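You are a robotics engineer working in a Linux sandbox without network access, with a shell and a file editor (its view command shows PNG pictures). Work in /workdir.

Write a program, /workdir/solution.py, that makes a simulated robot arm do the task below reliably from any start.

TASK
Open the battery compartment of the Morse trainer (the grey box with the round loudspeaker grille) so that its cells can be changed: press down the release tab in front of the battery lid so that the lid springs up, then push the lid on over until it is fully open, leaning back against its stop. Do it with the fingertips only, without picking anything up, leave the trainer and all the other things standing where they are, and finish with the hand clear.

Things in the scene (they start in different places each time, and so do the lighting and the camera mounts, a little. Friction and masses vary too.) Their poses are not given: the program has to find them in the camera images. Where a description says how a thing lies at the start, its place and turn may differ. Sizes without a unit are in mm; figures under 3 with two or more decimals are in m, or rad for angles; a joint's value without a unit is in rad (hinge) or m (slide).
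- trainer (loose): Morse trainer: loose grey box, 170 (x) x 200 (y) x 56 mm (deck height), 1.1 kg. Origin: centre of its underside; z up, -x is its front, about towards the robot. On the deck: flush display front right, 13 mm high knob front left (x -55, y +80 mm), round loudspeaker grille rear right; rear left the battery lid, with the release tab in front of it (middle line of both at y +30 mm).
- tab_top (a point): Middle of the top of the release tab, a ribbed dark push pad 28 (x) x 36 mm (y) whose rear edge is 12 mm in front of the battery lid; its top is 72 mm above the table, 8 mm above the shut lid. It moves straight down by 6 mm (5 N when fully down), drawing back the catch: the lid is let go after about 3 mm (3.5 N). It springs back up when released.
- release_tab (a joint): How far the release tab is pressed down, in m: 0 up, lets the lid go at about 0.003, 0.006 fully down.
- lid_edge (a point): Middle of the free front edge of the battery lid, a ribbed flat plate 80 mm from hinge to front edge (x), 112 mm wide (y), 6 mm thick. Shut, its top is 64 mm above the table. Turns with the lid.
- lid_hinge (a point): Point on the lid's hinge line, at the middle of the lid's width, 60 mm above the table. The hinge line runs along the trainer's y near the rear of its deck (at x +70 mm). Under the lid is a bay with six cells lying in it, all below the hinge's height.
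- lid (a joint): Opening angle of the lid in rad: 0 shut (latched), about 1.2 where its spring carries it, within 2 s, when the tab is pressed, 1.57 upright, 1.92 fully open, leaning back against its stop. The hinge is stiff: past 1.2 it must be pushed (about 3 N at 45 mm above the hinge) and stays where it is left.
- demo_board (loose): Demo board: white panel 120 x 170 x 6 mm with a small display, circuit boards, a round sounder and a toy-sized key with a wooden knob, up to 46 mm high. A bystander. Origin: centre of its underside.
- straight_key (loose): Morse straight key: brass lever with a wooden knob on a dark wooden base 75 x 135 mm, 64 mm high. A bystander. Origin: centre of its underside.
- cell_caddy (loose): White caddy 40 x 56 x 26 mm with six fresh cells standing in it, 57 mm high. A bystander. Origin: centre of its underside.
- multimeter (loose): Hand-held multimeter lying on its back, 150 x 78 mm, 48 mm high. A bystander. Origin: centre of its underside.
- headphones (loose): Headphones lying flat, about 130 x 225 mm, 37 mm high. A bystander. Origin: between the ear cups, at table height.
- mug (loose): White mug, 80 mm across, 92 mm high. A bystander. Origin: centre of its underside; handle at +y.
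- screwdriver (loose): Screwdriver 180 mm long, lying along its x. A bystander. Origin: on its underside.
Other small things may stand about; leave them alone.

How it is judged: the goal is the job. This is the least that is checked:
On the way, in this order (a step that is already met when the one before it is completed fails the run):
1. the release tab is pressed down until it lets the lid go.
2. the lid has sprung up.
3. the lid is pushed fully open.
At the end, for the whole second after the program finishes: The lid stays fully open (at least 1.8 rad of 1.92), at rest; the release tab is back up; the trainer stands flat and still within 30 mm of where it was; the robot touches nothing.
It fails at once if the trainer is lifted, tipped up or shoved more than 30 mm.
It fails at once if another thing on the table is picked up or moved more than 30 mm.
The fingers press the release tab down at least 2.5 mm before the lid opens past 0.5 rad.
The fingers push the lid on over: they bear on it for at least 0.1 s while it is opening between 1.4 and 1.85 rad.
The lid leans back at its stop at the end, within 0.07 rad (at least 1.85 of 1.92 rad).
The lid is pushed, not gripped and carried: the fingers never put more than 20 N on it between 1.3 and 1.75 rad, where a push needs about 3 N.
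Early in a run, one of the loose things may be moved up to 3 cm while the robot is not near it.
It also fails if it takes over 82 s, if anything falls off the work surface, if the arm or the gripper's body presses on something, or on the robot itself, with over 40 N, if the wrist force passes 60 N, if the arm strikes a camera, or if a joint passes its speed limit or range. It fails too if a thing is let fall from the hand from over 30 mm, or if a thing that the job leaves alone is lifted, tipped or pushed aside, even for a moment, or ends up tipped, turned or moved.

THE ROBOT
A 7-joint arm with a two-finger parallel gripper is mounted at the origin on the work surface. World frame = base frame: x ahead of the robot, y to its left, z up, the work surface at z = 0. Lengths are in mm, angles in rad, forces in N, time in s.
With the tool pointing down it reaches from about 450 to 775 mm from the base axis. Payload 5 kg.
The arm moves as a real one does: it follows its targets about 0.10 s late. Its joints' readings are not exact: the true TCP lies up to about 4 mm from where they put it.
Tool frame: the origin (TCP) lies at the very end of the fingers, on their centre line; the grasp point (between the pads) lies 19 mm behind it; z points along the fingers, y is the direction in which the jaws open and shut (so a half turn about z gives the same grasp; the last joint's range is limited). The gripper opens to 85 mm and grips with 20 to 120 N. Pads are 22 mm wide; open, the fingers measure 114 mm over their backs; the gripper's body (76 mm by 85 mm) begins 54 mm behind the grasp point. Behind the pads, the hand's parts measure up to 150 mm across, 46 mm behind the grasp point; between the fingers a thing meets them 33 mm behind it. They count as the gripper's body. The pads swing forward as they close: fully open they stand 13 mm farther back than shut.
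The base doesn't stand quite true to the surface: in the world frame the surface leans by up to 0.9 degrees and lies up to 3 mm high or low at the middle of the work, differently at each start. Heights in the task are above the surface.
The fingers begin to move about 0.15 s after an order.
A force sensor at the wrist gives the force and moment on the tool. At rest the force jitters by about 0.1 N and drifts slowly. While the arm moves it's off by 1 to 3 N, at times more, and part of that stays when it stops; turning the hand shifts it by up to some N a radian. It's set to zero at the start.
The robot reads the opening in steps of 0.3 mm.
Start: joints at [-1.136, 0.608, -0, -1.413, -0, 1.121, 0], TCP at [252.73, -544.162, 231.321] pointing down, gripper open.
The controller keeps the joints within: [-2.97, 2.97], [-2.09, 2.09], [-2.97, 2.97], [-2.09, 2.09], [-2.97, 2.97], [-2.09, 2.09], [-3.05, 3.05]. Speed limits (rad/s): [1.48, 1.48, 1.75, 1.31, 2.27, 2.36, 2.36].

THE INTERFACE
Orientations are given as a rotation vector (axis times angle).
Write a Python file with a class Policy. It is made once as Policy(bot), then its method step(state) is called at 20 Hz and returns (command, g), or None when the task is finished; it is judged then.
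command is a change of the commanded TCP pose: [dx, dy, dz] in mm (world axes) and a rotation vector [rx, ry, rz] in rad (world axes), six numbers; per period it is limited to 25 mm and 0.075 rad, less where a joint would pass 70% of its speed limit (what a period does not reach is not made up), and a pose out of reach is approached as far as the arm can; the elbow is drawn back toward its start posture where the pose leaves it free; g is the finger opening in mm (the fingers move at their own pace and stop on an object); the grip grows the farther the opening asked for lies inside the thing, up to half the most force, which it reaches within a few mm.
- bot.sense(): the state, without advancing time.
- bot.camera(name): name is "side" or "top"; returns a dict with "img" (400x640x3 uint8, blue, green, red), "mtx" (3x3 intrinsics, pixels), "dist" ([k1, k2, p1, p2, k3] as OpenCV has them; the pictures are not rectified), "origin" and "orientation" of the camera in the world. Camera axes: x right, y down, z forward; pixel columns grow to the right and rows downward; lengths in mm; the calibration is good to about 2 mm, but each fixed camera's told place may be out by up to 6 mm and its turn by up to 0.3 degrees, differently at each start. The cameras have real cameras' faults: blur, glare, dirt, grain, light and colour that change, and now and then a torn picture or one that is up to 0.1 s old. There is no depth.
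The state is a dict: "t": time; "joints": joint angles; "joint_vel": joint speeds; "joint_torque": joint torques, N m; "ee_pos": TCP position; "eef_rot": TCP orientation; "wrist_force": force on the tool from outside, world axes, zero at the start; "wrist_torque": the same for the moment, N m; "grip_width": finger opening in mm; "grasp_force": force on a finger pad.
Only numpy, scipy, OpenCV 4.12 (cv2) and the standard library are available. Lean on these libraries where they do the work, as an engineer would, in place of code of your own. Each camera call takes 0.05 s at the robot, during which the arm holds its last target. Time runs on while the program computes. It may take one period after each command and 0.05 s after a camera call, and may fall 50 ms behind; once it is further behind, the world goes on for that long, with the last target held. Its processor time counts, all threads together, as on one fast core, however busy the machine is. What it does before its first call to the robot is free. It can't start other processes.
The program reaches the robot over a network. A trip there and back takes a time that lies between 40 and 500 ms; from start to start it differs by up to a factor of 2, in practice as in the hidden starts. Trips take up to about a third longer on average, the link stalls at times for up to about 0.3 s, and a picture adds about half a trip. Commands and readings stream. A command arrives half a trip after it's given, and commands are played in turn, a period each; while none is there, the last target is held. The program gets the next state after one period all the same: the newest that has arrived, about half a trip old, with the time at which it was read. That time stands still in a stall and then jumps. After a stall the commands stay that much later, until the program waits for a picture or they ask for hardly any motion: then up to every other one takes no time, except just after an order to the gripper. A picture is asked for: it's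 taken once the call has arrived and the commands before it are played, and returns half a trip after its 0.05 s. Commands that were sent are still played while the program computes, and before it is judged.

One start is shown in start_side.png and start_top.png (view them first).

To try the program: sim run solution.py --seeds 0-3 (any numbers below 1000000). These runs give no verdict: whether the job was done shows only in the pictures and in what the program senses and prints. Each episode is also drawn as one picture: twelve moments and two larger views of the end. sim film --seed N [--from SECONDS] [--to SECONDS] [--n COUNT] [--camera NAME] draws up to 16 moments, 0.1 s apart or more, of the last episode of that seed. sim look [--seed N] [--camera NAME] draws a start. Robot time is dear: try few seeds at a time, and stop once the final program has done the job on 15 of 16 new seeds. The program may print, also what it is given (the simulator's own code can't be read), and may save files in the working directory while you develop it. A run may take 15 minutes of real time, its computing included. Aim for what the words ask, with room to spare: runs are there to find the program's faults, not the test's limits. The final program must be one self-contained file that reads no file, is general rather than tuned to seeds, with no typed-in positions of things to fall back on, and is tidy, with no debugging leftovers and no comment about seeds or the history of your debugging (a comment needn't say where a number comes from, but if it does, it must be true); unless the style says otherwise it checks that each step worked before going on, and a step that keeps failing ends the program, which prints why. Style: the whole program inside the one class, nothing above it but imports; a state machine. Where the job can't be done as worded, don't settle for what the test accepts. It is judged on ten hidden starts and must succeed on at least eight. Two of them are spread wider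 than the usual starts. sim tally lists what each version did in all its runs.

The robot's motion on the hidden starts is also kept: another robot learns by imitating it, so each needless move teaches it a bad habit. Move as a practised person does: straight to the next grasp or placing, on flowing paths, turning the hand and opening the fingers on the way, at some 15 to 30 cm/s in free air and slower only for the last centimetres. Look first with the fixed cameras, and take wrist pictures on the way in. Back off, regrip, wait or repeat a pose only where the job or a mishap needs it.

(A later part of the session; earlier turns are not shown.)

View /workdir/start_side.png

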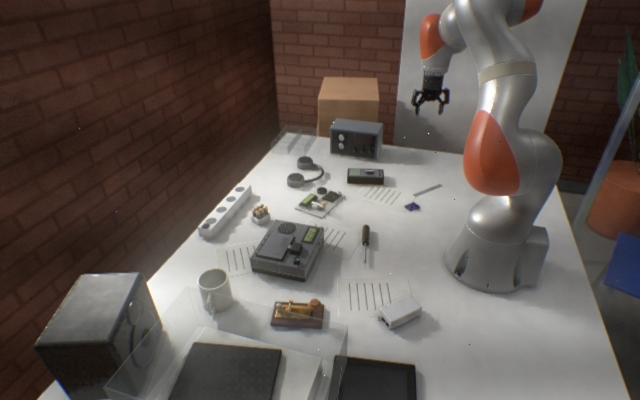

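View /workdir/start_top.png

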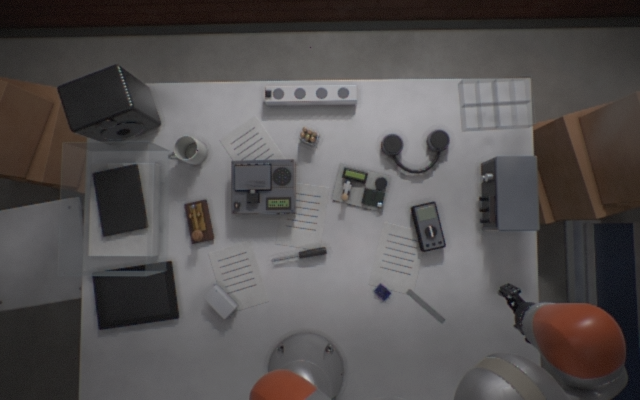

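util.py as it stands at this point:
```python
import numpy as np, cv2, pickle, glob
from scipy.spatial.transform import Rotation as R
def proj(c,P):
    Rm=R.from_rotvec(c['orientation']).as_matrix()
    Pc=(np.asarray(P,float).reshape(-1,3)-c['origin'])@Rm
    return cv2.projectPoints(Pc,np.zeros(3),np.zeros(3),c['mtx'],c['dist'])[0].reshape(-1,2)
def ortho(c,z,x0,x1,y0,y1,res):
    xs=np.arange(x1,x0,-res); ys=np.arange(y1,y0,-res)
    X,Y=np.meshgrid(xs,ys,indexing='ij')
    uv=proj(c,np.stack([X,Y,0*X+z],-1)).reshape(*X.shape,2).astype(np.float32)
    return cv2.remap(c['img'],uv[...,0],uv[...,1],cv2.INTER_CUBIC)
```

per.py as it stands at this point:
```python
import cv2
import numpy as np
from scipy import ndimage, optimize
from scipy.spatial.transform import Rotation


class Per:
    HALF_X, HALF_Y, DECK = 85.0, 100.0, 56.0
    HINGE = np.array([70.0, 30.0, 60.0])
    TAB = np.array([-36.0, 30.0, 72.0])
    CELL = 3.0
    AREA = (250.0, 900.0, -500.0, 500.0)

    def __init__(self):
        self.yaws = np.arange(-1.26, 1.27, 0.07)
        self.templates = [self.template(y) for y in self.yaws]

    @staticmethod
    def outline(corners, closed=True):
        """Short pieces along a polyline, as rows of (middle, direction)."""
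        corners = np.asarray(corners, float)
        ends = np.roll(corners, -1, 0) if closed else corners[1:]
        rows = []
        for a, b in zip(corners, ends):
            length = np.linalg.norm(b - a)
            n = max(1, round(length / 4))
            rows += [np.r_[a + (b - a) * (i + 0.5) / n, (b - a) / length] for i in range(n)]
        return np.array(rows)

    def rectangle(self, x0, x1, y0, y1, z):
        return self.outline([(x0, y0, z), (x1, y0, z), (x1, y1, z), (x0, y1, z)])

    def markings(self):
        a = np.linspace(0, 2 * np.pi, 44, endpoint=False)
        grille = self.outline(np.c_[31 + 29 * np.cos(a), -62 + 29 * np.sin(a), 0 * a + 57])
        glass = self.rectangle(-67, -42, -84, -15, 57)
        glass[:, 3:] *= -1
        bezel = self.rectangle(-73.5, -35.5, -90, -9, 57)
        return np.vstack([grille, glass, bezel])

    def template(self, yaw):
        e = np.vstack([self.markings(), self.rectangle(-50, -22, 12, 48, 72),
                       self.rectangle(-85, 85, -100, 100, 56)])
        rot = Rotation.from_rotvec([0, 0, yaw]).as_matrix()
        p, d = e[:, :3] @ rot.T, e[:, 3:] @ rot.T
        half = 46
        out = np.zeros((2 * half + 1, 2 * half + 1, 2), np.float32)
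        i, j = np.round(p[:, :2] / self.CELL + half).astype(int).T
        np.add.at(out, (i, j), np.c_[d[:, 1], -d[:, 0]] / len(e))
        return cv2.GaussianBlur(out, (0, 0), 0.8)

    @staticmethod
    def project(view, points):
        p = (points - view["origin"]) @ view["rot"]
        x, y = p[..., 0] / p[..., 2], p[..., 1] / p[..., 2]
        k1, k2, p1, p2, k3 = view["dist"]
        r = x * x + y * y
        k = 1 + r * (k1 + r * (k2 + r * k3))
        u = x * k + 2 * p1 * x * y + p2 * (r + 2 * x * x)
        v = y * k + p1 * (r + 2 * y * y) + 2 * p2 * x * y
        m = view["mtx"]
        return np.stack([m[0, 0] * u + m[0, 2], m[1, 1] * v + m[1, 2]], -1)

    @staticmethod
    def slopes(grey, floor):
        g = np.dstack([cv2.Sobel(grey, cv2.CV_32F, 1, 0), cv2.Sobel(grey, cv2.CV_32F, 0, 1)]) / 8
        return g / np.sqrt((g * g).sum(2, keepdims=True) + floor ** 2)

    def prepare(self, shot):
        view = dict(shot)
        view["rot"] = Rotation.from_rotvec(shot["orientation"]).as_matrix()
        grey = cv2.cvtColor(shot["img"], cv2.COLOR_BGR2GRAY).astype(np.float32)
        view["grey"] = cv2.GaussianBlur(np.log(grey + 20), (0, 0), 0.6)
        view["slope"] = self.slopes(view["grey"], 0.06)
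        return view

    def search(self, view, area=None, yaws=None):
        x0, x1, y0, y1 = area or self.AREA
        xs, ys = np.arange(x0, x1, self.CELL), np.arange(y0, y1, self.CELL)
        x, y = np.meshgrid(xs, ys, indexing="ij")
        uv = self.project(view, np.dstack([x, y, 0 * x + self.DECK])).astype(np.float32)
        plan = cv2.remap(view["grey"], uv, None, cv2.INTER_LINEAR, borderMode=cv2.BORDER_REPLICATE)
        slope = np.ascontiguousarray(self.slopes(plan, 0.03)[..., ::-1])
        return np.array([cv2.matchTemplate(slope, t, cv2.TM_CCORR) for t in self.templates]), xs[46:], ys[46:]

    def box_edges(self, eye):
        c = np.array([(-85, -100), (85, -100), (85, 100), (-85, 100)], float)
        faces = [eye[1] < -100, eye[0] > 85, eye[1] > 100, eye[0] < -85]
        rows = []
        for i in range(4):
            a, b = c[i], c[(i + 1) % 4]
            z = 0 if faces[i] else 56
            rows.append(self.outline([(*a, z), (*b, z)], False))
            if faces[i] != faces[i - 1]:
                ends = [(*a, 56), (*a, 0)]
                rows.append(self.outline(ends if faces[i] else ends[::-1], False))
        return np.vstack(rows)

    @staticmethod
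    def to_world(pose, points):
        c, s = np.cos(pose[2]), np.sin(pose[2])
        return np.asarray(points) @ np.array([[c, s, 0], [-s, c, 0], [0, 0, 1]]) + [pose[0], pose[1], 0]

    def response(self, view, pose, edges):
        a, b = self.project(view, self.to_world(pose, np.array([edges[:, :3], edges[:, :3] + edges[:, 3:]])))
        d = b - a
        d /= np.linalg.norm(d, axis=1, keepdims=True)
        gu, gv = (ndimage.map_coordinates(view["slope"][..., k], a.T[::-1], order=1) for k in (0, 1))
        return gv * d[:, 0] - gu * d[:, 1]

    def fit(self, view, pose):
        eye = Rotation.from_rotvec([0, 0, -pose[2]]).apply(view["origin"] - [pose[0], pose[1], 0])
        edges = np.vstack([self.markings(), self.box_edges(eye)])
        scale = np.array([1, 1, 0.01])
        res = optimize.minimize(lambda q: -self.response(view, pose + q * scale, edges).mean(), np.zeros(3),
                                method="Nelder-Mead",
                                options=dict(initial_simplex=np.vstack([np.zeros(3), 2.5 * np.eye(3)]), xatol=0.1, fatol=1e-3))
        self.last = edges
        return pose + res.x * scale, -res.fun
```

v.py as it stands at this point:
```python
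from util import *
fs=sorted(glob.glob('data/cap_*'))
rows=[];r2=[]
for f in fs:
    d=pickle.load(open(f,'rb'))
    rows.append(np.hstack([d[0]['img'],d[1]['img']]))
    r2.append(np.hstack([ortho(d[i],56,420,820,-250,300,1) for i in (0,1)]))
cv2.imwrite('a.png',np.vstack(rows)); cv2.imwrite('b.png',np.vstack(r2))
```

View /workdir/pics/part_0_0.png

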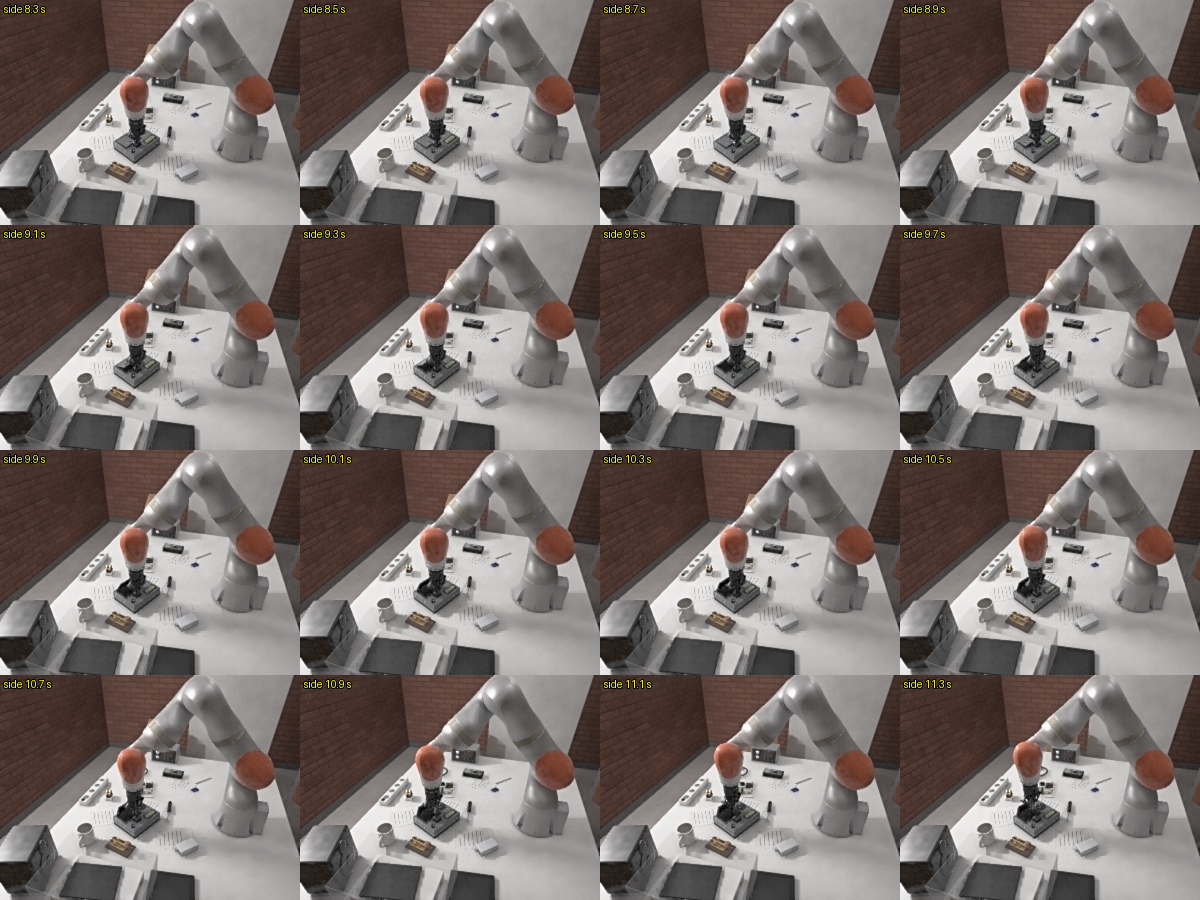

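```bash
cd /workdir; cat > solution.py <<'E'
from collections import deque

import cv2
import numpy as np
from scipy import fft, ndimage, optimize
from scipy.interpolate import BPoly
from scipy.spatial.transform import Rotation


class Policy:
    """Opens the Morse trainer's battery lid with the tips of the shut fingers.

    look -> aim -> press -> push -> verify

    The trainer is found by fitting a model of its edges to the fixed cameras' pictures; the tab's
    height, the sprung lid and the lid's stop are found by touch. A state either returns the next
    hand position or lays a path, which is played out before the following state runs.
    Units are mm, rad, N and s. A trainer pose is (x, y, yaw); "local" is the trainer's frame.
    """

    PERIOD = 0.05
    TRIES = 3

    # The trainer, in its own frame.
    HALF_X, HALF_Y, DECK_Z = 85.0, 100.0, 56.0
    TAB_Z = 72.0
    HINGE_X, HINGE_Z = 70.0, 60.0
    LID_LENGTH, LID_SIDES, LID_UNDER, LID_OVER = 80.0, (-26.0, 86.0), 2.0, 4.0
    LID_SPRUNG, LID_OPEN = 1.25, 1.92

    # The search for it: the patch of table, the grid over it, and the edge scores to accept.
    AREA_X, AREA_Y = (230.0, 930.0), (-540.0, 540.0)
    CELL, TEMPLATE_HALF = 3.0, 46
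    YAWS = np.arange(-1.28, 1.29, 0.08)
    TRAINER_SCORE, LID_SCORE = 0.3, 0.45
    SAME_PLACE = 3.0        # two pictures from one camera agree within this
    CAMERAS_AGREE = 16.0    # pictures from the two cameras agree within this

    # The hand.
    PAD_HALF = 11.0
    WRIST_LENGTH = 300.0
    UPRIGHT_REACH = (445.0, 775.0)
    SPEED, ACCEL, TURN_SPEED = 280.0, 500.0, 1.0

    # Pressing. The tab lets go at 3 mm and bottoms out hard at 6 mm.
    PRESS_XY = (-40.0, 30.0)
    HOVER_Z = 102.0
    HEIGHT_DOUBT = 10.0
    PRESS_DEPTH, PRESS_CREEP = 4.6, 7.0
    TOUCH_FORCE, BLOCKED_FORCE = 1.3, 12.0

    # Pushing: high on the lid and near the trainer's middle, so that the trainer stays put.
    PUSH_FROM = (10.0, 8.0, 122.0)
    PUSH_SPEED, PUSH_CREEP, PUSH_LEAD = 45.0, 4.5, 3.0
    TOUCH_MOMENT, STOP_MOMENT = 0.055, 0.1    # N m at the wrist
    CLEAR = (5.0, 8.0, 190.0)

    def __init__(self, bot):
        self.bot = bot
        self.grid_x = np.arange(*self.AREA_X, self.CELL)
        self.grid_y = np.arange(*self.AREA_Y, self.CELL)
        self.fft_shape = [fft.next_fast_len(len(g), True) for g in (self.grid_x, self.grid_y)]
        self.templates = np.array([self.template(yaw) for yaw in self.YAWS])
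        self.state = "look"
        self.failures = {}
        self.path = deque()
        self.now = None             # the newest reading
        self.fresh = True           # whether it is newer than the one before
        self.pos = self.rot = None  # the commanded hand pose
        self.speed = 0.0
        self.pose = None            # the trainer's pose to work with
        self.top_pose = None        # its pose as the top camera has it
        self.side_poses = []        # its poses as the side camera has had it
        self.lift = 0.0             # the felt height of the tab less its nominal height

    # ---------------------------------------------------------------- state machine

    def step(self, state):
        self.fresh = self.now is None or state["t"] > self.now["t"]
        self.now = state
        if self.pos is None:
            self.pos, self.rot = state["ee_pos"].copy(), Rotation.from_rotvec(state["eef_rot"])
        while not self.path:
            if self.state == "done":
                return None
            getattr(self, self.state)()
        pos, rot = self.path.popleft()
        command = np.r_[pos - self.pos, (rot * self.rot.inv()).as_rotvec()]
        self.speed = np.linalg.norm(command[:3]) / self.PERIOD
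        self.pos, self.rot = pos, rot
        return command, 0.0

    def retry(self, state, why):
        """Goes on with `state` after a mishap, or ends the program if the mishap keeps coming."""
        self.failures[why] = self.failures.get(why, 0) + 1
        if self.failures[why] < self.TRIES:
            print(f"Trying again: {why}.")
            self.state = state
        else:
            print(f"Giving up: {why}.")
            self.state = "done"

    def look(self):
        """Finds the trainer and swings the hand over to its tab."""
        side, top = self.picture("side"), self.picture("top")
        fits = [self.fit(top, guess) for guess in self.search(top)]
        self.top_pose, score = max(fits, key=lambda fit: fit[1])
        side_pose, side_score = self.track(side, self.top_pose)
        if (score + side_score) / 2 < self.TRAINER_SCORE:
            return self.retry("look", "the trainer is not to be seen")
        self.side_poses = [side_pose]
        self.pose = self.combined() if self.cameras_agree(side_pose) else self.top_pose
        self.swing_to(self.hover_point())
        self.state = "aim"

    def aim(self):
        """Over the tab: makes sure that the trainer still stands where it was seen."""
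        side_pose, score = self.track(self.picture("side"), self.side_poses[-1])
        if score < self.TRAINER_SCORE:
            return self.retry("aim", "the trainer is not to be seen under the hand")
        shift = self.apart(side_pose, self.side_poses[-1])
        self.side_poses.append(side_pose)
        if shift > self.SAME_PLACE:
            return self.retry("aim", "the trainer has moved since the last picture")
        self.now = self.bot.sense()
        if np.linalg.norm(self.now["ee_pos"] - self.pos) > 2.0:
            self.pos = self.now["ee_pos"].copy()
            self.rot = Rotation.from_rotvec(self.now["eef_rot"])
        pose = self.combined()
        if np.linalg.norm(self.to_world(pose, self.hover_point()) - self.pos) > self.SAME_PLACE:
            self.pose = pose
            self.glide([self.hover_point()], 100.0)
        self.free_z = self.HOVER_Z
        self.free_forces = deque([self.now["wrist_force"][2]], maxlen=9)
        self.tab_z = None
        self.speed = 0.0
        self.state = "press"

    def press(self):
        """Feels down for the tab and presses it past its release, short of its bottom."""
        z = self.to_local(self.now["ee_pos"])[2]
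        force = self.now["wrist_force"][2] - np.median(self.free_forces)
        highest = self.TAB_Z + self.HEIGHT_DOUBT
        if force < self.TOUCH_FORCE or z > highest + 2.0:
            self.free_z, self.tab_z = z, None
            if self.fresh and force < self.TOUCH_FORCE / 2:
                self.free_forces.append(self.now["wrist_force"][2])
        elif self.tab_z is None:
            self.tab_z = (z + self.free_z) / 2

        if force > self.BLOCKED_FORCE and (self.tab_z is None or self.tab_z - z < 3.0):
            self.glide([self.hover_point()], 100.0)
            return self.retry("aim", "the fingers met something hard instead of the tab")
        if self.free_z < self.TAB_Z - self.HEIGHT_DOUBT - 1.0:
            self.glide([self.hover_point()], 100.0)
            return self.retry("aim", "the fingers missed the tab")
        if self.tab_z is not None and self.tab_z - z > self.PRESS_DEPTH - 0.7:
            self.lift = self.tab_z - self.TAB_Z
            x, y, height = self.push_point()
            rise = [*self.to_local(self.pos)[:2], height]
            self.glide([rise, (x - 25.0, y, height), (x, y, height)], 100.0, self.PUSH_SPEED)
            return self.begin_push(self.LID_SPRUNG)

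        top = min(self.free_z, highest) if self.tab_z is None else self.tab_z
        x, y, height = self.to_local(self.pos)
        down = self.feel(height - highest, 80.0, self.PRESS_CREEP)
        self.move([x, y, min(height, max(height - down, top - self.PRESS_DEPTH))])

    def begin_push(self, lid_angle):
        self.expected_x = self.finger_x(lid_angle)
        self.stop_x = self.finger_x(self.LID_OPEN)
        self.felt = []
        self.touch_x = None
        self.at_stop = False
        self.state = "push"

    def push(self):
        """Meets the sprung lid and pushes it over until the wrist feels it land on its stop."""
        x = self.to_local(self.now["ee_pos"])[0]
        if self.fresh:
            hinge_axis = self.heading(self.pose).apply([0.0, 1.0, 0.0])
            self.felt.append((x, self.now["wrist_torque"] @ hinge_axis))
        if self.touch_x is None:
            self.touch_x = self.first_touch()
            if self.touch_x is not None:
                self.stop_x += 0.75 * (self.touch_x - self.expected_x)
        elif x > self.stop_x - 10.0:
            moments = [moment for _, moment in self.felt]
            self.at_stop = moments[-1] - np.median(moments[-7:-2]) > self.STOP_MOMENT

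        no_lid = self.touch_x is None and x > self.expected_x + 25.0
        ahead, y, height = self.to_local(self.pos)
        if self.at_stop or no_lid or x > self.stop_x + 8.0:
            self.glide([(ahead - 35.0, y, height + 10.0), self.CLEAR], 180.0)
            self.state = "verify"
            return
        slow_x = self.stop_x - 4.5
        forward = self.feel(slow_x - ahead, self.PUSH_SPEED, self.PUSH_CREEP)
        self.move([max(ahead, min(ahead + forward, max(x, slow_x) + self.PUSH_LEAD)), y, height])

    def verify(self):
        """With the hand clear: checks in a picture that the lid has stayed at its stop."""
        view = self.picture("side")
        side_pose, score = self.track(view, self.side_poses[-1])
        if score > self.TRAINER_SCORE:
            self.side_poses.append(side_pose)
        angle, score = self.lid_angle(view, self.side_poses[-1])
        seen = score > self.LID_SCORE
        if angle > self.LID_OPEN - (0.12 if self.at_stop else 0.04) if seen else self.at_stop:
            print("The lid is fully open.")
            self.state = "done"
            return
        self.pose = self.combined()
        if self.touch_x is None and not seen:
            self.retry("aim", "the lid did not spring up")
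            if self.state != "done":
                self.glide([(*self.PRESS_XY, self.CLEAR[2] - 30.0), self.hover_point()], 180.0)
            return
        self.retry("push", "the lid is not at its stop")
        if self.state != "done":
            x, y, height = self.push_point()
            self.glide([(x - 25.0, y, height), (x, y, height)], 150.0, self.PUSH_SPEED)
            self.begin_push(angle if seen else self.LID_OPEN - 0.1)

    # ---------------------------------------------------------------- touch

    def finger_x(self, angle):
        """Local x of the TCP when the fingers bear on the lid standing at `angle`."""
        arm = self.LID_LENGTH if angle < np.pi / 2 else (self.PUSH_FROM[2] - self.HINGE_Z) / np.sin(angle)
        return self.HINGE_X - arm * np.cos(angle) - self.LID_UNDER - self.PAD_HALF

    def first_touch(self):
        """Local x from which the wrist has felt a lasting load, or None."""
        x, moment = np.array(self.felt).reshape(-1, 2).T
        free = moment[x < self.expected_x - 14.0]
        if len(free) == 0:
            return None
        light = np.flatnonzero(moment < np.median(free[-9:]) + self.TOUCH_MOMENT)[-1]
        if len(x) - light <= 3 or x[light + 1] < self.expected_x - 20.0:
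            return None
        return (x[light] + x[light + 1]) / 2

    def feel(self, distance, fast, creep):
        """The length of the next step of a move that slows to `creep` within `distance`."""
        braking = np.sqrt(creep ** 2 + 2 * 120.0 * max(distance - self.speed * self.PERIOD, 0.0))
        return min(fast, braking, self.speed + self.ACCEL / 2 * self.PERIOD) * self.PERIOD

    # ---------------------------------------------------------------- motion

    @staticmethod
    def heading(pose):
        return Rotation.from_rotvec([0.0, 0.0, pose[2]])

    @staticmethod
    def to_world(pose, points):
        c, s = np.cos(pose[2]), np.sin(pose[2])
        return np.asarray(points) @ np.array([[c, s, 0], [-s, c, 0], [0, 0, 1]]) + [pose[0], pose[1], 0]

    def to_local(self, point):
        return self.heading(self.pose).inv().apply(point - [self.pose[0], self.pose[1], 0.0])

    def hover_point(self):
        return (*self.PRESS_XY, self.HOVER_Z)

    def push_point(self):
        return np.add(self.PUSH_FROM, [0.0, 0.0, self.lift])

    def hand_rotation(self):
        """Fingers down, jaws along the hinge; leaning only as far as the arm's reach demands."""
        ends = self.to_world(self.pose, [self.hover_point(), (self.finger_x(self.LID_OPEN), 0.0, 0.0)])
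        near, far = np.hypot(ends[:, 0], ends[:, 1])
        beyond = max(far - self.UPRIGHT_REACH[1], 0.0) - max(self.UPRIGHT_REACH[0] - near, 0.0)
        lean = Rotation.from_rotvec([0.0, -beyond / self.WRIST_LENGTH, 0.0])
        return self.heading(self.pose) * lean * Rotation.from_rotvec([np.pi, 0.0, 0.0])

    def move(self, local):
        self.path.append((self.to_world(self.pose, local), self.rot))

    @staticmethod
    def bezier(points):
        return BPoly(np.array(points, float)[:, None], [0, 1])(np.linspace(0, 1, 200))

    def glide(self, local_points, speed, end_speed=0.0):
        """Lays a Bezier path from the hand, with the given further control points."""
        self.follow(self.bezier([self.pos, *self.to_world(self.pose, local_points)]), speed, end_speed)

    def swing_to(self, local):
        """Lays a path that rounds the base and comes down on a point from above."""
        start, end = (np.array([np.hypot(p[0], p[1]), np.arctan2(p[1], p[0]), p[2]])
                      for p in (self.pos, self.to_world(self.pose, local)))
        radius, bearing, z = self.bezier([start, [*(start + end)[:2] / 2, start[2]], end + [0, 0, 90], end]).T
        self.follow(np.c_[radius * np.cos(bearing), radius * np.sin(bearing), z], self.SPEED)

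    def follow(self, curve, speed, end_speed=0.0):
        """Cuts a curve into periods, speeding up and braking evenly and turning the hand on the way."""
        s = np.r_[0.0, np.cumsum(np.linalg.norm(np.diff(curve, axis=0), axis=1))]
        turn = (self.hand_rotation() * self.rot.inv()).as_rotvec()
        speed = min(speed, self.TURN_SPEED * s[-1] / (np.linalg.norm(turn) + 1e-6))
        accel = min(self.ACCEL, 2.5 * speed)
        v = np.minimum(speed, np.sqrt(np.minimum(2 * accel * s, end_speed ** 2 + 2 * accel * (s[-1] - s))))
        t = np.r_[0.0, np.cumsum(2 * np.diff(s) / (v[1:] + v[:-1]))]
        for d in np.interp(np.linspace(0, t[-1], int(t[-1] / self.PERIOD) + 2)[1:], t, s):
            point = np.array([np.interp(d, s, axis) for axis in curve.T])
            self.path.append((point, Rotation.from_rotvec(turn * d / s[-1]) * self.rot))

    # ---------------------------------------------------------------- the trainer's edges
    # Edges are rows of (point, direction), running with their darker side on the left.

    @staticmethod
    def outline(corners, closed=True, spacing=4.0):
        corners = np.asarray(corners, float)
        rows = []
        for a, b in zip(corners, np.roll(corners, -1, 0) if closed else corners[1:]):
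            length = np.linalg.norm(b - a)
            n = max(1, round(length / spacing))
            rows += [np.r_[a + (b - a) * (i + 0.5) / n, (b - a) / length] for i in range(n)]
        return np.array(rows)

    def rectangle(self, x0, x1, y0, y1, z):
        return self.outline([(x0, y0, z), (x1, y0, z), (x1, y1, z), (x0, y1, z)])

    def markings(self):
        """The grille, the display's bright glass and dark frame, and the tab."""
        z = self.DECK_Z + 1.0
        a = np.linspace(0, 2 * np.pi, 44, endpoint=False)
        grille = self.outline(np.c_[31 + 29 * np.cos(a), -62 + 29 * np.sin(a), np.full_like(a, z)])
        glass = self.rectangle(-67, -42, -84, -15, z) * [1, 1, 1, -1, -1, -1]
        return np.vstack([grille, glass, self.rectangle(-73.5, -35.5, -90, -9, z)])

    def edges(self, view, pose):
        """The markings and the box's silhouette as this camera sees it."""
        hx, hy, top = self.HALF_X, self.HALF_Y, self.DECK_Z
        eye = self.heading(pose).inv().apply(view["origin"] - [pose[0], pose[1], 0.0])
        corners = [(-hx, -hy), (hx, -hy), (hx, hy), (-hx, hy)]
        facing = [eye[1] < -hy, eye[0] > hx, eye[1] > hy, eye[0] < -hx]
        loop = []
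        for i, corner in enumerate(corners):
            before, after = (0.0 if facing[k] else top for k in (i - 1, i))
            loop += [(*corner, z) for z in dict.fromkeys([before, after])]
        return np.vstack([self.markings(), self.outline(loop)])

    def template(self, yaw):
        """The spectrum of the deck's brightness slopes in plan, ready for correlation."""
        e = np.vstack([self.markings(), self.rectangle(-50, -22, 12, 48, self.TAB_Z),
                       self.rectangle(-self.HALF_X, self.HALF_X, -self.HALF_Y, self.HALF_Y, self.DECK_Z)])
        points, directions = self.to_world((0, 0, yaw), [e[:, :3], e[:, 3:]])
        plan = np.zeros((2 * self.TEMPLATE_HALF + 1,) * 2 + (2,), np.float32)
        i, j = np.round(points[:, :2] / self.CELL + self.TEMPLATE_HALF).astype(int).T
        np.add.at(plan, (i, j), np.c_[-directions[:, 0], directions[:, 1]] / len(e))
        return fft.rfft2(cv2.GaussianBlur(plan, (0, 0), 0.8).transpose(2, 0, 1), self.fft_shape).conj()

    # ---------------------------------------------------------------- vision

    def picture(self, name):
        view = dict(self.bot.camera(name))
        grey = cv2.cvtColor(view["img"], cv2.COLOR_BGR2GRAY).astype(np.float32)
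        view["grey"] = cv2.GaussianBlur(np.log(grey + 20), (0, 0), 0.6)
        view["slope"] = self.slopes(view["grey"], 0.06)
        view["rot"] = Rotation.from_rotvec(view["orientation"]).as_matrix()
        return view

    @staticmethod
    def slopes(grey, floor):
        """Brightness gradients, levelled so that all edges well above `floor` count alike."""
        g = np.dstack([cv2.Sobel(grey, cv2.CV_32F, 1, 0), cv2.Sobel(grey, cv2.CV_32F, 0, 1)]) / 8
        return g / np.sqrt((g * g).sum(2, keepdims=True) + floor ** 2)

    @staticmethod
    def project(view, points):
        """World points to pixels; cv2.projectPoints is too slow for whole grids."""
        p = (points - view["origin"]) @ view["rot"]
        x, y = p[..., 0] / p[..., 2], p[..., 1] / p[..., 2]
        k1, k2, p1, p2, k3 = view["dist"]
        r = x * x + y * y
        k = 1 + r * (k1 + r * (k2 + r * k3))
        u = x * k + 2 * p1 * x * y + p2 * (r + 2 * x * x)
        v = y * k + p1 * (r + 2 * y * y) + 2 * p2 * x * y
        m = view["mtx"]
        return np.stack([m[0, 0] * u + m[0, 2], m[1, 1] * v + m[1, 2]], -1)

    @staticmethod
    def edge_score(view, pixels, directions):
        """How well the picture shows edges at `pixels` (sets x points x 2), -1 to 1 for each set."""
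        normals = directions[:, ::-1] * [-1, 1] / np.linalg.norm(directions, axis=1, keepdims=True)
        slope = cv2.remap(view["slope"], pixels.astype(np.float32), None, cv2.INTER_LINEAR)
        return slope.reshape(len(pixels), -1) @ normals.ravel().astype(np.float32) / len(normals)

    def in_picture(self, view, pose, edges):
        """Pixels and directions in the picture of the edges of a trainer at `pose`."""
        a, b = self.project(view, self.to_world(pose, [edges[:, :3], edges[:, :3] + edges[:, 3:]]))
        return a, b - a

    def search(self, view):
        """The few likeliest trainer poses anywhere on the table."""
        x, y = np.meshgrid(self.grid_x, self.grid_y, indexing="ij")
        pixels = self.project(view, np.dstack([x, y, np.full_like(x, self.DECK_Z)])).astype(np.float32)
        plan = cv2.remap(view["grey"], pixels, None, cv2.INTER_LINEAR, borderMode=cv2.BORDER_REPLICATE)
        spectrum = fft.rfft2(self.slopes(plan, 0.03).transpose(2, 0, 1), self.fft_shape)
        half = self.TEMPLATE_HALF
        scores = fft.irfft2((self.templates * spectrum).sum(1), self.fft_shape)
        scores = scores[:, :len(self.grid_x) - 2 * half, :len(self.grid_y) - 2 * half]
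        best = scores.max(0)
        peaks = np.argwhere(best == ndimage.maximum_filter(best, 15))
        peaks = peaks[np.argsort(-best[tuple(peaks.T)])[:3]]
        return [np.array([self.grid_x[i + half], self.grid_y[j + half], self.YAWS[scores[:, i, j].argmax()]])
                for i, j in peaks]

    def track(self, view, pose):
        """The best fitting pose within some centimetres of `pose`, and its score."""
        edges = self.edges(view, pose)
        shifts = np.mgrid[-42:43:3, -44:45:4].reshape(2, -1).T
        guesses = []
        for turn in np.arange(-0.25, 0.26, 0.05):
            turned = pose + [0, 0, turn]
            pixels, directions = self.in_picture(view, turned, edges)
            per_mm = np.array([self.in_picture(view, turned + d, edges)[0] - pixels for d in np.eye(3)[:2]])
            scores = self.edge_score(view, pixels + np.tensordot(shifts, per_mm, 1), directions)
            guesses.append((scores.max(), turned + [*shifts[scores.argmax()], 0]))
        return self.fit(view, max(guesses, key=lambda guess: guess[0])[1])

    def fit(self, view, pose):
        """The best fitting pose next to `pose`, and its score."""
        edges, scale = self.edges(view, pose), np.array([1.0, 1.0, 0.01])

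        def cost(change):
            pixels, directions = self.in_picture(view, pose + change * scale, edges)
            return -self.edge_score(view, pixels[None], directions)[0]

        options = {"initial_simplex": np.vstack([np.zeros(3), 2.5 * np.eye(3)]), "xatol": 0.1, "fatol": 1e-3}
        result = optimize.minimize(cost, np.zeros(3), method="Nelder-Mead", options=options)
        return pose + result.x * scale, -result.fun

    def lid_angle(self, view, pose):
        """The angle at which a raised lid's dark silhouette fits the picture best, and its score."""
        r, y, t = np.array(np.meshgrid([0.0, self.LID_LENGTH], self.LID_SIDES,
                                       [-self.LID_UNDER, self.LID_OVER])).reshape(3, -1)
        fits = []
        for angle in np.arange(0.9, 2.1, 0.015):
            c, s = np.cos(angle), np.sin(angle)
            corners = np.c_[self.HINGE_X - r * c + t * s, y, self.HINGE_Z + r * s + t * c]
            pixels = self.project(view, self.to_world(pose, corners)).astype(np.float32)
            hull = cv2.convexHull(pixels, clockwise=True, returnPoints=False).ravel()
            e = np.vstack([self.outline(pixels[[a, b]], False, 1.5)
                           for a, b in zip(hull, np.roll(hull, -1)) if r[a] or r[b]])
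            fits.append((self.edge_score(view, e[None, :, :2], e[:, 2:])[0], angle))
        score, angle = max(fits)
        return angle, score

    @staticmethod
    def apart(a, b):
        """The distance between two poses, a turn counting by its effect 60 mm out."""
        return np.linalg.norm((a - b) * [1.0, 1.0, 60.0])

    def cameras_agree(self, side_pose):
        return self.apart(side_pose, self.top_pose) < self.CAMERAS_AGREE

    def combined(self):
        """The newest side pose, corrected by the top camera where the two saw the same placing."""
        same = min(self.side_poses, key=lambda pose: self.apart(pose, self.top_pose))
        if not self.cameras_agree(same):
            return self.side_poses[-1]
        return self.side_poses[-1] + (self.top_pose - same) * [0.5, 0.7, 0.5]
E
cat > t2.py <<'E'
from util import *
from solution import Policy
import time,sys
np.set_printoptions(precision=2,suppress=True,linewidth=200)
class B:
    def camera(s,n): return s.c
b=B(); P=Policy(b)
def V(c): b.c=c; return P.picture('x')
for f in sorted(glob.glob('data/cap_*'))+sorted(glob.glob('data/exp_*')):
    d=pickle.load(open(f,'rb')); d=d['pics'] if isinstance(d,dict) else d
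    t=time.time(); v=V(d[0]); fits=[P.fit(v,g) for g in P.search(v)]; print(f,[round(float(s),2) for _,s in fits],'%.2f'%(time.time()-t))
    p=max(fits,key=lambda f:f[1])[0]; print(' top',p)
    for c in d:
        if c['name']=='side':
            t=time.time(); v=V(c); q,s=P.track(v,p+[20,-18,.1]); t1=time.time(); print(' ',c.get('tag'),q,'%.2f'%s,np.array(P.lid_angle(v,q)),'%.2f %.2f'%(t1-t,time.time()-t1))
E
OMP_NUM_THREADS=1 python3 t2.py
```

```text
data/cap_1799217778928726383.pkl [0.7, 0.25, 0.27] 0.72
 top [557.85 -91.97   0.17]
  None [562.29 -88.56   0.16] 0.78 [1.35 0.42] 0.12 0.07
  None [562.45 -88.73   0.16] 0.77 [1.35 0.42] 0.10 0.06
  None [562.5  -88.85   0.16] 0.77 [1.35 0.43] 0.11 0.06
data/cap_1799217779780445748.pkl [0.54, 0.27, 0.22] 0.13
 top [523.72 163.15  -0.44]
  None [521.78 165.78  -0.42] 0.88 [0.9 0.5] 0.09 0.08
  None [521.69 165.79  -0.42] 0.88 [0.9 0.5] 0.11 0.08
  None [521.7  165.66  -0.42] 0.88 [0.9 0.5] 0.12 0.10
data/cap_1799217781585813678.pkl [0.76, 0.27, 0.3] 0.11
 top [469.36 154.35  -0.3 ]
  None [472.86 155.29  -0.3 ] 0.90 [0.96 0.67] 0.09 0.08
  None [472.8  155.39  -0.3 ] 0.90 [0.96 0.66] 0.09 0.09
  None [472.91 155.2   -0.3 ] 0.90 [0.96 0.67] 0.12 0.09
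data/cap_1799217782721603864.pkl [0.78, 0.32, 0.25] 0.12
 top [ 614.3  -134.94    0.2 ]
  None [ 613.5  -132.      0.22] 0.40 [1.59 0.54] 0.10 0.08
  None [ 613.51 -132.19    0.22] 0.40 [1.61 0.55] 0.10 0.07
  None [ 613.41 -131.89    0.22] 0.41 [1.59 0.55] 0.12 0.08
data/exp_1799218299017764290.pkl [0.54, 0.27, 0.22] 0.14
 top [523.72 163.15  -0.44]
  look [521.75 165.61  -0.42] 0.88 [0.9  0.49] 0.10 0.10
  hover [521.95 165.03  -0.42] 0.74 [0.9  0.46] 0.12 0.08
  held [522.19 165.38  -0.42] 0.74 [0.9  0.35] 0.12 0.10
  sprung [522.94 164.74  -0.44] 0.72 [1.14 0.52] 0.11 0.11
  sprung [522.74 164.95  -0.44] 0.71 [1.16 0.57] 0.11 0.08
  end [534.94 161.51  -0.45] 0.73 [1.91 0.81] 0.10 0.08
data/exp_1799218300370535191.pkl [0.78, 0.32, 0.25] 0.25
 top [ 614.3  -134.94    0.2 ]
  look [ 613.51 -131.98    0.22] 0.40 [1.59 0.54] 0.13 0.06
  hover [ 613.56 -133.07    0.23] 0.41 [1.61 0.55] 0.11 0.07
  held [ 614.26 -132.62    0.22] 0.38 [1.59 0.52] 0.10 0.13
  sprung [ 607.53 -142.34    0.13] 0.32 [1.61 0.52] 0.12 0.13
  sprung [ 608.31 -142.93    0.13] 0.33 [1.59 0.52] 0.15 0.14
  end [ 662.81 -175.99    0.28] 0.30 [1.52 0.6 ] 0.11 0.12
```

```bash
cd /workdir; python3 - <<'E'
s=open('solution.py').read()
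def rep(a,b):
    global s
    assert s.count(a)==1,a
    s=s.replace(a,b)
def between(a,b,new):
    global s
    i=s.index(a); j=s.index(b,i); s=s[:i]+new+s[j:]
rep('''        fits = [self.fit(top, guess) for guess in self.search(top)]
''','''        fits = [self.fit(top, guess, self.drawn_model(top, guess)) for guess in self.search(top)]
''')
rep('''self.track(side, self.top_pose)
''','''self.track(side, self.top_pose, self.drawn_model(side, self.top_pose))
''')
rep('''        self.side_poses = [side_pose]
''','''        self.side_poses = [side_pose]
        self.first_view, self.looks = side, self.seen_model(side, side_pose)
''')
rep('''self.track(self.picture("side"), self.side_poses[-1])
        if score < self.TRAINER_SCORE:''','''self.track(self.picture("side"), self.side_poses[-1], self.looks)
        if score < self.TRACK_SCORE:''')
rep('''self.track(view, self.side_poses[-1])
        if score > self.TRAINER_SCORE:''','''self.track(view, self.side_poses[-1], self.looks)
        if score > self.TRACK_SCORE:''')
rep("TRAINER_SCORE, LID_SCORE = 0.3, 0.45","TRAINER_SCORE, TRACK_SCORE, LID_SCORE = 0.35, 0.3, 0.4")
rep("dark frame, and the tab.","dark frame.")
between("    def edges(self, view, pose):","    def template(",'''    def walls(self, view, pose):
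        """The ends (x, y) of each wall of the box, and whether the camera sees that wall."""
        hx, hy = self.HALF_X, self.HALF_Y
        eye = self.heading(pose).inv().apply(view["origin"] - [pose[0], pose[1], 0.0])
        corners = [(-hx, -hy), (hx, -hy), (hx, hy), (-hx, hy)]
        facing = [eye[1] < -hy, eye[0] > hx, eye[1] > hy, eye[0] < -hx]
        return list(zip(corners, corners[1:] + corners[:1], facing))

    def edges(self, view, pose):
        """The markings, the box's silhouette and, seen from the side, the edges along its near walls."""
        walls = self.walls(view, pose)
        rows, silhouette = [self.markings()], []
        for i, (a, b, facing) in enumerate(walls):
            heights = [0.0 if seen else self.DECK_Z for seen in (walls[i - 1][2], facing)]
            silhouette += [(*a, z) for z in dict.fromkeys(heights)]
            towards = self.to_world(pose, [b[1] - a[1], a[0] - b[0], 0.0]) - [pose[0], pose[1], 0.0]
            if facing and -view["rot"][:, 2] @ towards / np.linalg.norm(towards) > 0.25:
                rows += [self.outline([(*b, z), (*a, z)], False) for z in (self.DECK_Z, self.PLINTH_Z)]
        return np.vstack(rows + [self.outline(silhouette)])

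''')
rep("HALF_X, HALF_Y, DECK_Z = 85.0, 100.0, 56.0","HALF_X, HALF_Y, DECK_Z, PLINTH_Z = 85.0, 100.0, 56.0, 12.0")
between("    @staticmethod\n    def edge_score","    def search(",'''    @staticmethod
    def match(view, pixels, weights):
        """How well the slopes at `pixels` (sets x points x 2) match `weights`; about 1 at best."""
        slope = cv2.remap(view["slope"], pixels.astype(np.float32), None, cv2.INTER_LINEAR)
        return slope.reshape(len(pixels), -1) @ weights.ravel().astype(np.float32)

    @staticmethod
    def edge_weights(directions):
        normals = directions[:, ::-1] * [-1, 1]
        return normals / np.linalg.norm(normals, axis=1, keepdims=True) / len(normals)

    def pixels(self, view, pose, points):
        return self.project(view, self.to_world(pose, points))

    def drawn_model(self, view, pose):
        """A model (local points, weights) of the slopes that the trainer's edges should make."""
        e = self.edges(view, pose)
        a, b = self.pixels(view, pose, [e[:, :3], e[:, :3] + e[:, 3:]])
        return e[:, :3], self.edge_weights(b - a)

    def seen_model(self, view, pose):
        """A model of the slopes that the trainer does make in this light, for finding it again."""
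        hx, hy = self.HALF_X, self.HALF_Y
        lines = [[(-hx, y, self.DECK_Z), (hx, y, self.DECK_Z)] for y in np.linspace(-hy, hy, 41)]
        lines += [[(*a, z), (*b, z)] for a, b, facing in self.walls(view, pose) if facing
                  for z in np.arange(0.0, self.DECK_Z, 4.0)]
        points = np.vstack([self.outline(line, False)[:, :3] for line in lines])
        pixels = self.pixels(view, pose, points).astype(np.float32)
        slope = cv2.remap(view["slope"], pixels[None], None, cv2.INTER_LINEAR)[0]
        strong = np.argsort(-np.linalg.norm(slope, axis=1))[:800:2]
        return points[strong], slope[strong] / (slope[strong] ** 2).sum()

''')
between("    def track(","        options = {",'''    def track(self, view, pose, model):
        """The best fitting pose within some centimetres of `pose`, near ones first, and its score."""
        points, weights = model
        shifts = np.mgrid[-42:43:3, -44:45:4].reshape(2, -1).T
        penalty = 0.002 * np.linalg.norm(shifts, axis=1)
        guesses = []
        for turn in np.arange(-0.25, 0.26, 0.05):
            turned = pose + [0, 0, turn]
            pixels = self.pixels(view, turned, points)
            per_mm = np.array([self.pixels(view, turned + d, points) - pixels for d in np.eye(3)[:2]])
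            scores = self.match(view, pixels + np.tensordot(shifts, per_mm, 1), weights) - penalty
            guesses.append((scores.max(), turned + [*shifts[scores.argmax()], 0]))
        return self.fit(view, max(guesses, key=lambda guess: guess[0])[1], model)

    def fit(self, view, pose, model):
        """The best fitting pose next to `pose`, and its score."""
        points, weights = model
        scale = np.array([1.0, 1.0, 0.01])

        def cost(change):
            return -self.match(view, self.pixels(view, pose + change * scale, points)[None], weights)[0]

''')
rep('''self.project(view, self.to_world(pose, corners)).astype''','''self.pixels(view, pose, corners).astype''')
rep('''            fits.append((self.edge_score(view, e[None, :, :2], e[:, 2:])[0], angle))
''','''            now, before = (self.match(v, e[None, :, :2], self.edge_weights(e[:, 2:]))[0]
                           for v in (view, self.first_view))
            fits.append((now - 0.7 * max(before, 0.0), angle))
''')
rep('''fits the picture best, and its score."""
        r, y''','''fits best, and its score.

        Edges that were already there with the lid shut count for little.
        """
        r, y''')
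open('solution.py','w').write(s)
E
cat > t2.py <<'E'
from util import *
from solution import Policy
import time,sys
np.set_printoptions(precision=2,suppress=True,linewidth=200)
class B:
    def camera(s,n): return s.c
b=B(); P=Policy(b)
def V(c): b.c=c; return P.picture('x')
for f in sys.argv[1:]:
    d=pickle.load(open(f,'rb')); d=d['pics'] if isinstance(d,dict) else d
    t=time.time(); v=V([c for c in d if c['name']=='top'][0]); fits=[P.fit(v,g,P.drawn_model(v,g)) for g in P.search(v)]; print(f,[round(float(s),2) for _,s in fits],'%.2f'%(time.time()-t))
    p=max(fits,key=lambda f:f[1])[0]; print(' top',p); first=True
    for c in d:
        if c['name']=='side':
            t=time.time(); v=V(c)
            if first:
                q,s=P.track(v,p+[20,-18,.1],P.drawn_model(v,p)); m=P.seen_model(v,q); P.first_view=v; first=False; p=q
            else: q,s=P.track(v,p+[-20,22,.1],m)
            t1=time.time(); print(' ',c.get('tag'),q,'%.2f'%s,np.array(P.lid_angle(v,q)),'%.2f %.2f'%(t1-t,time.time()-t1))
E
OMP_NUM_THREADS=1 python3 t2.py data/cap* data/exp*
```

```text
data/cap_1799217778928726383.pkl [0.7, 0.24, 0.27] 0.99
 top [557.86 -91.86   0.17]
  None [563.11 -89.65   0.15] 0.69 [1.34 0.13] 0.21 0.13
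  None [563.23 -89.62   0.14] 1.00 [1.34 0.13] 0.09 0.12
  None [563.23 -89.79   0.15] 1.00 [1.34 0.13] 0.10 0.12
data/cap_1799217779780445748.pkl [0.54, 0.27, 0.22] 0.21
 top [523.87 163.07  -0.44]
  None [522.81 162.64  -0.45] 0.71 [0.9  0.06] 0.27 0.16
  None [522.83 162.76  -0.45] 1.00 [0.9  0.06] 0.13 0.17
  None [522.83 162.73  -0.45] 1.00 [0.9  0.06] 0.14 0.18
data/cap_1799217781585813678.pkl [0.76, 0.27, 0.3] 0.16
 top [469.37 154.36  -0.3 ]
  None [473.71 153.31  -0.31] 0.77 [0.93 0.2 ] 0.26 0.17
  None [473.59 153.55  -0.31] 1.00 [0.93 0.2 ] 0.14 0.20
  None [473.69 153.53  -0.31] 1.00 [0.93 0.2 ] 0.12 0.13
data/cap_1799217782721603864.pkl [0.77, 0.32, 0.25] 0.17
 top [ 614.33 -134.97    0.2 ]
  None [ 615.6  -140.24    0.22] 0.37 [1.59 0.15] 0.21 0.15
  None [ 615.26 -140.25    0.21] 1.00 [1.61 0.16] 0.12 0.10
  None [ 615.28 -140.27    0.21] 1.00 [1.59 0.16] 0.11 0.12
data/exp_1799218299017764290.pkl [0.54, 0.27, 0.22] 0.17
 top [523.87 163.07  -0.44]
  look [522.73 162.71  -0.45] 0.71 [0.9  0.06] 0.24 0.19
  hover [522.71 162.92  -0.45] 0.88 [0.93 0.22] 0.16 0.22
  held [522.46 162.7   -0.45] 0.75 [0.93 0.18] 0.12 0.18
  sprung [523.01 162.37  -0.45] 0.74 [1.14 0.52] 0.18 0.16
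  sprung [522.83 162.48  -0.45] 0.75 [1.16 0.57] 0.13 0.17
  end [535.56 159.59  -0.47] 0.76 [1.95 0.64] 0.18 0.18
data/exp_1799218300370535191.pkl [0.77, 0.32, 0.25] 0.15
 top [ 614.33 -134.97    0.2 ]
  look [ 615.53 -140.13    0.22] 0.37 [1.59 0.15] 0.20 0.14
  hover [ 615.38 -139.88    0.22] 1.00 [1.62 0.16] 0.11 0.12
  held [ 615.9  -142.05    0.2 ] 0.84 [1.61 0.15] 0.14 0.12
  sprung [ 616.05 -141.73    0.21] 0.87 [1.29 0.15] 0.13 0.13
  sprung [ 616.08 -141.72    0.21] 0.87 [1.29 0.14] 0.13 0.15
  end [ 620.88 -138.98    0.18] 0.84 [1.97 0.74] 0.11 0.16
```

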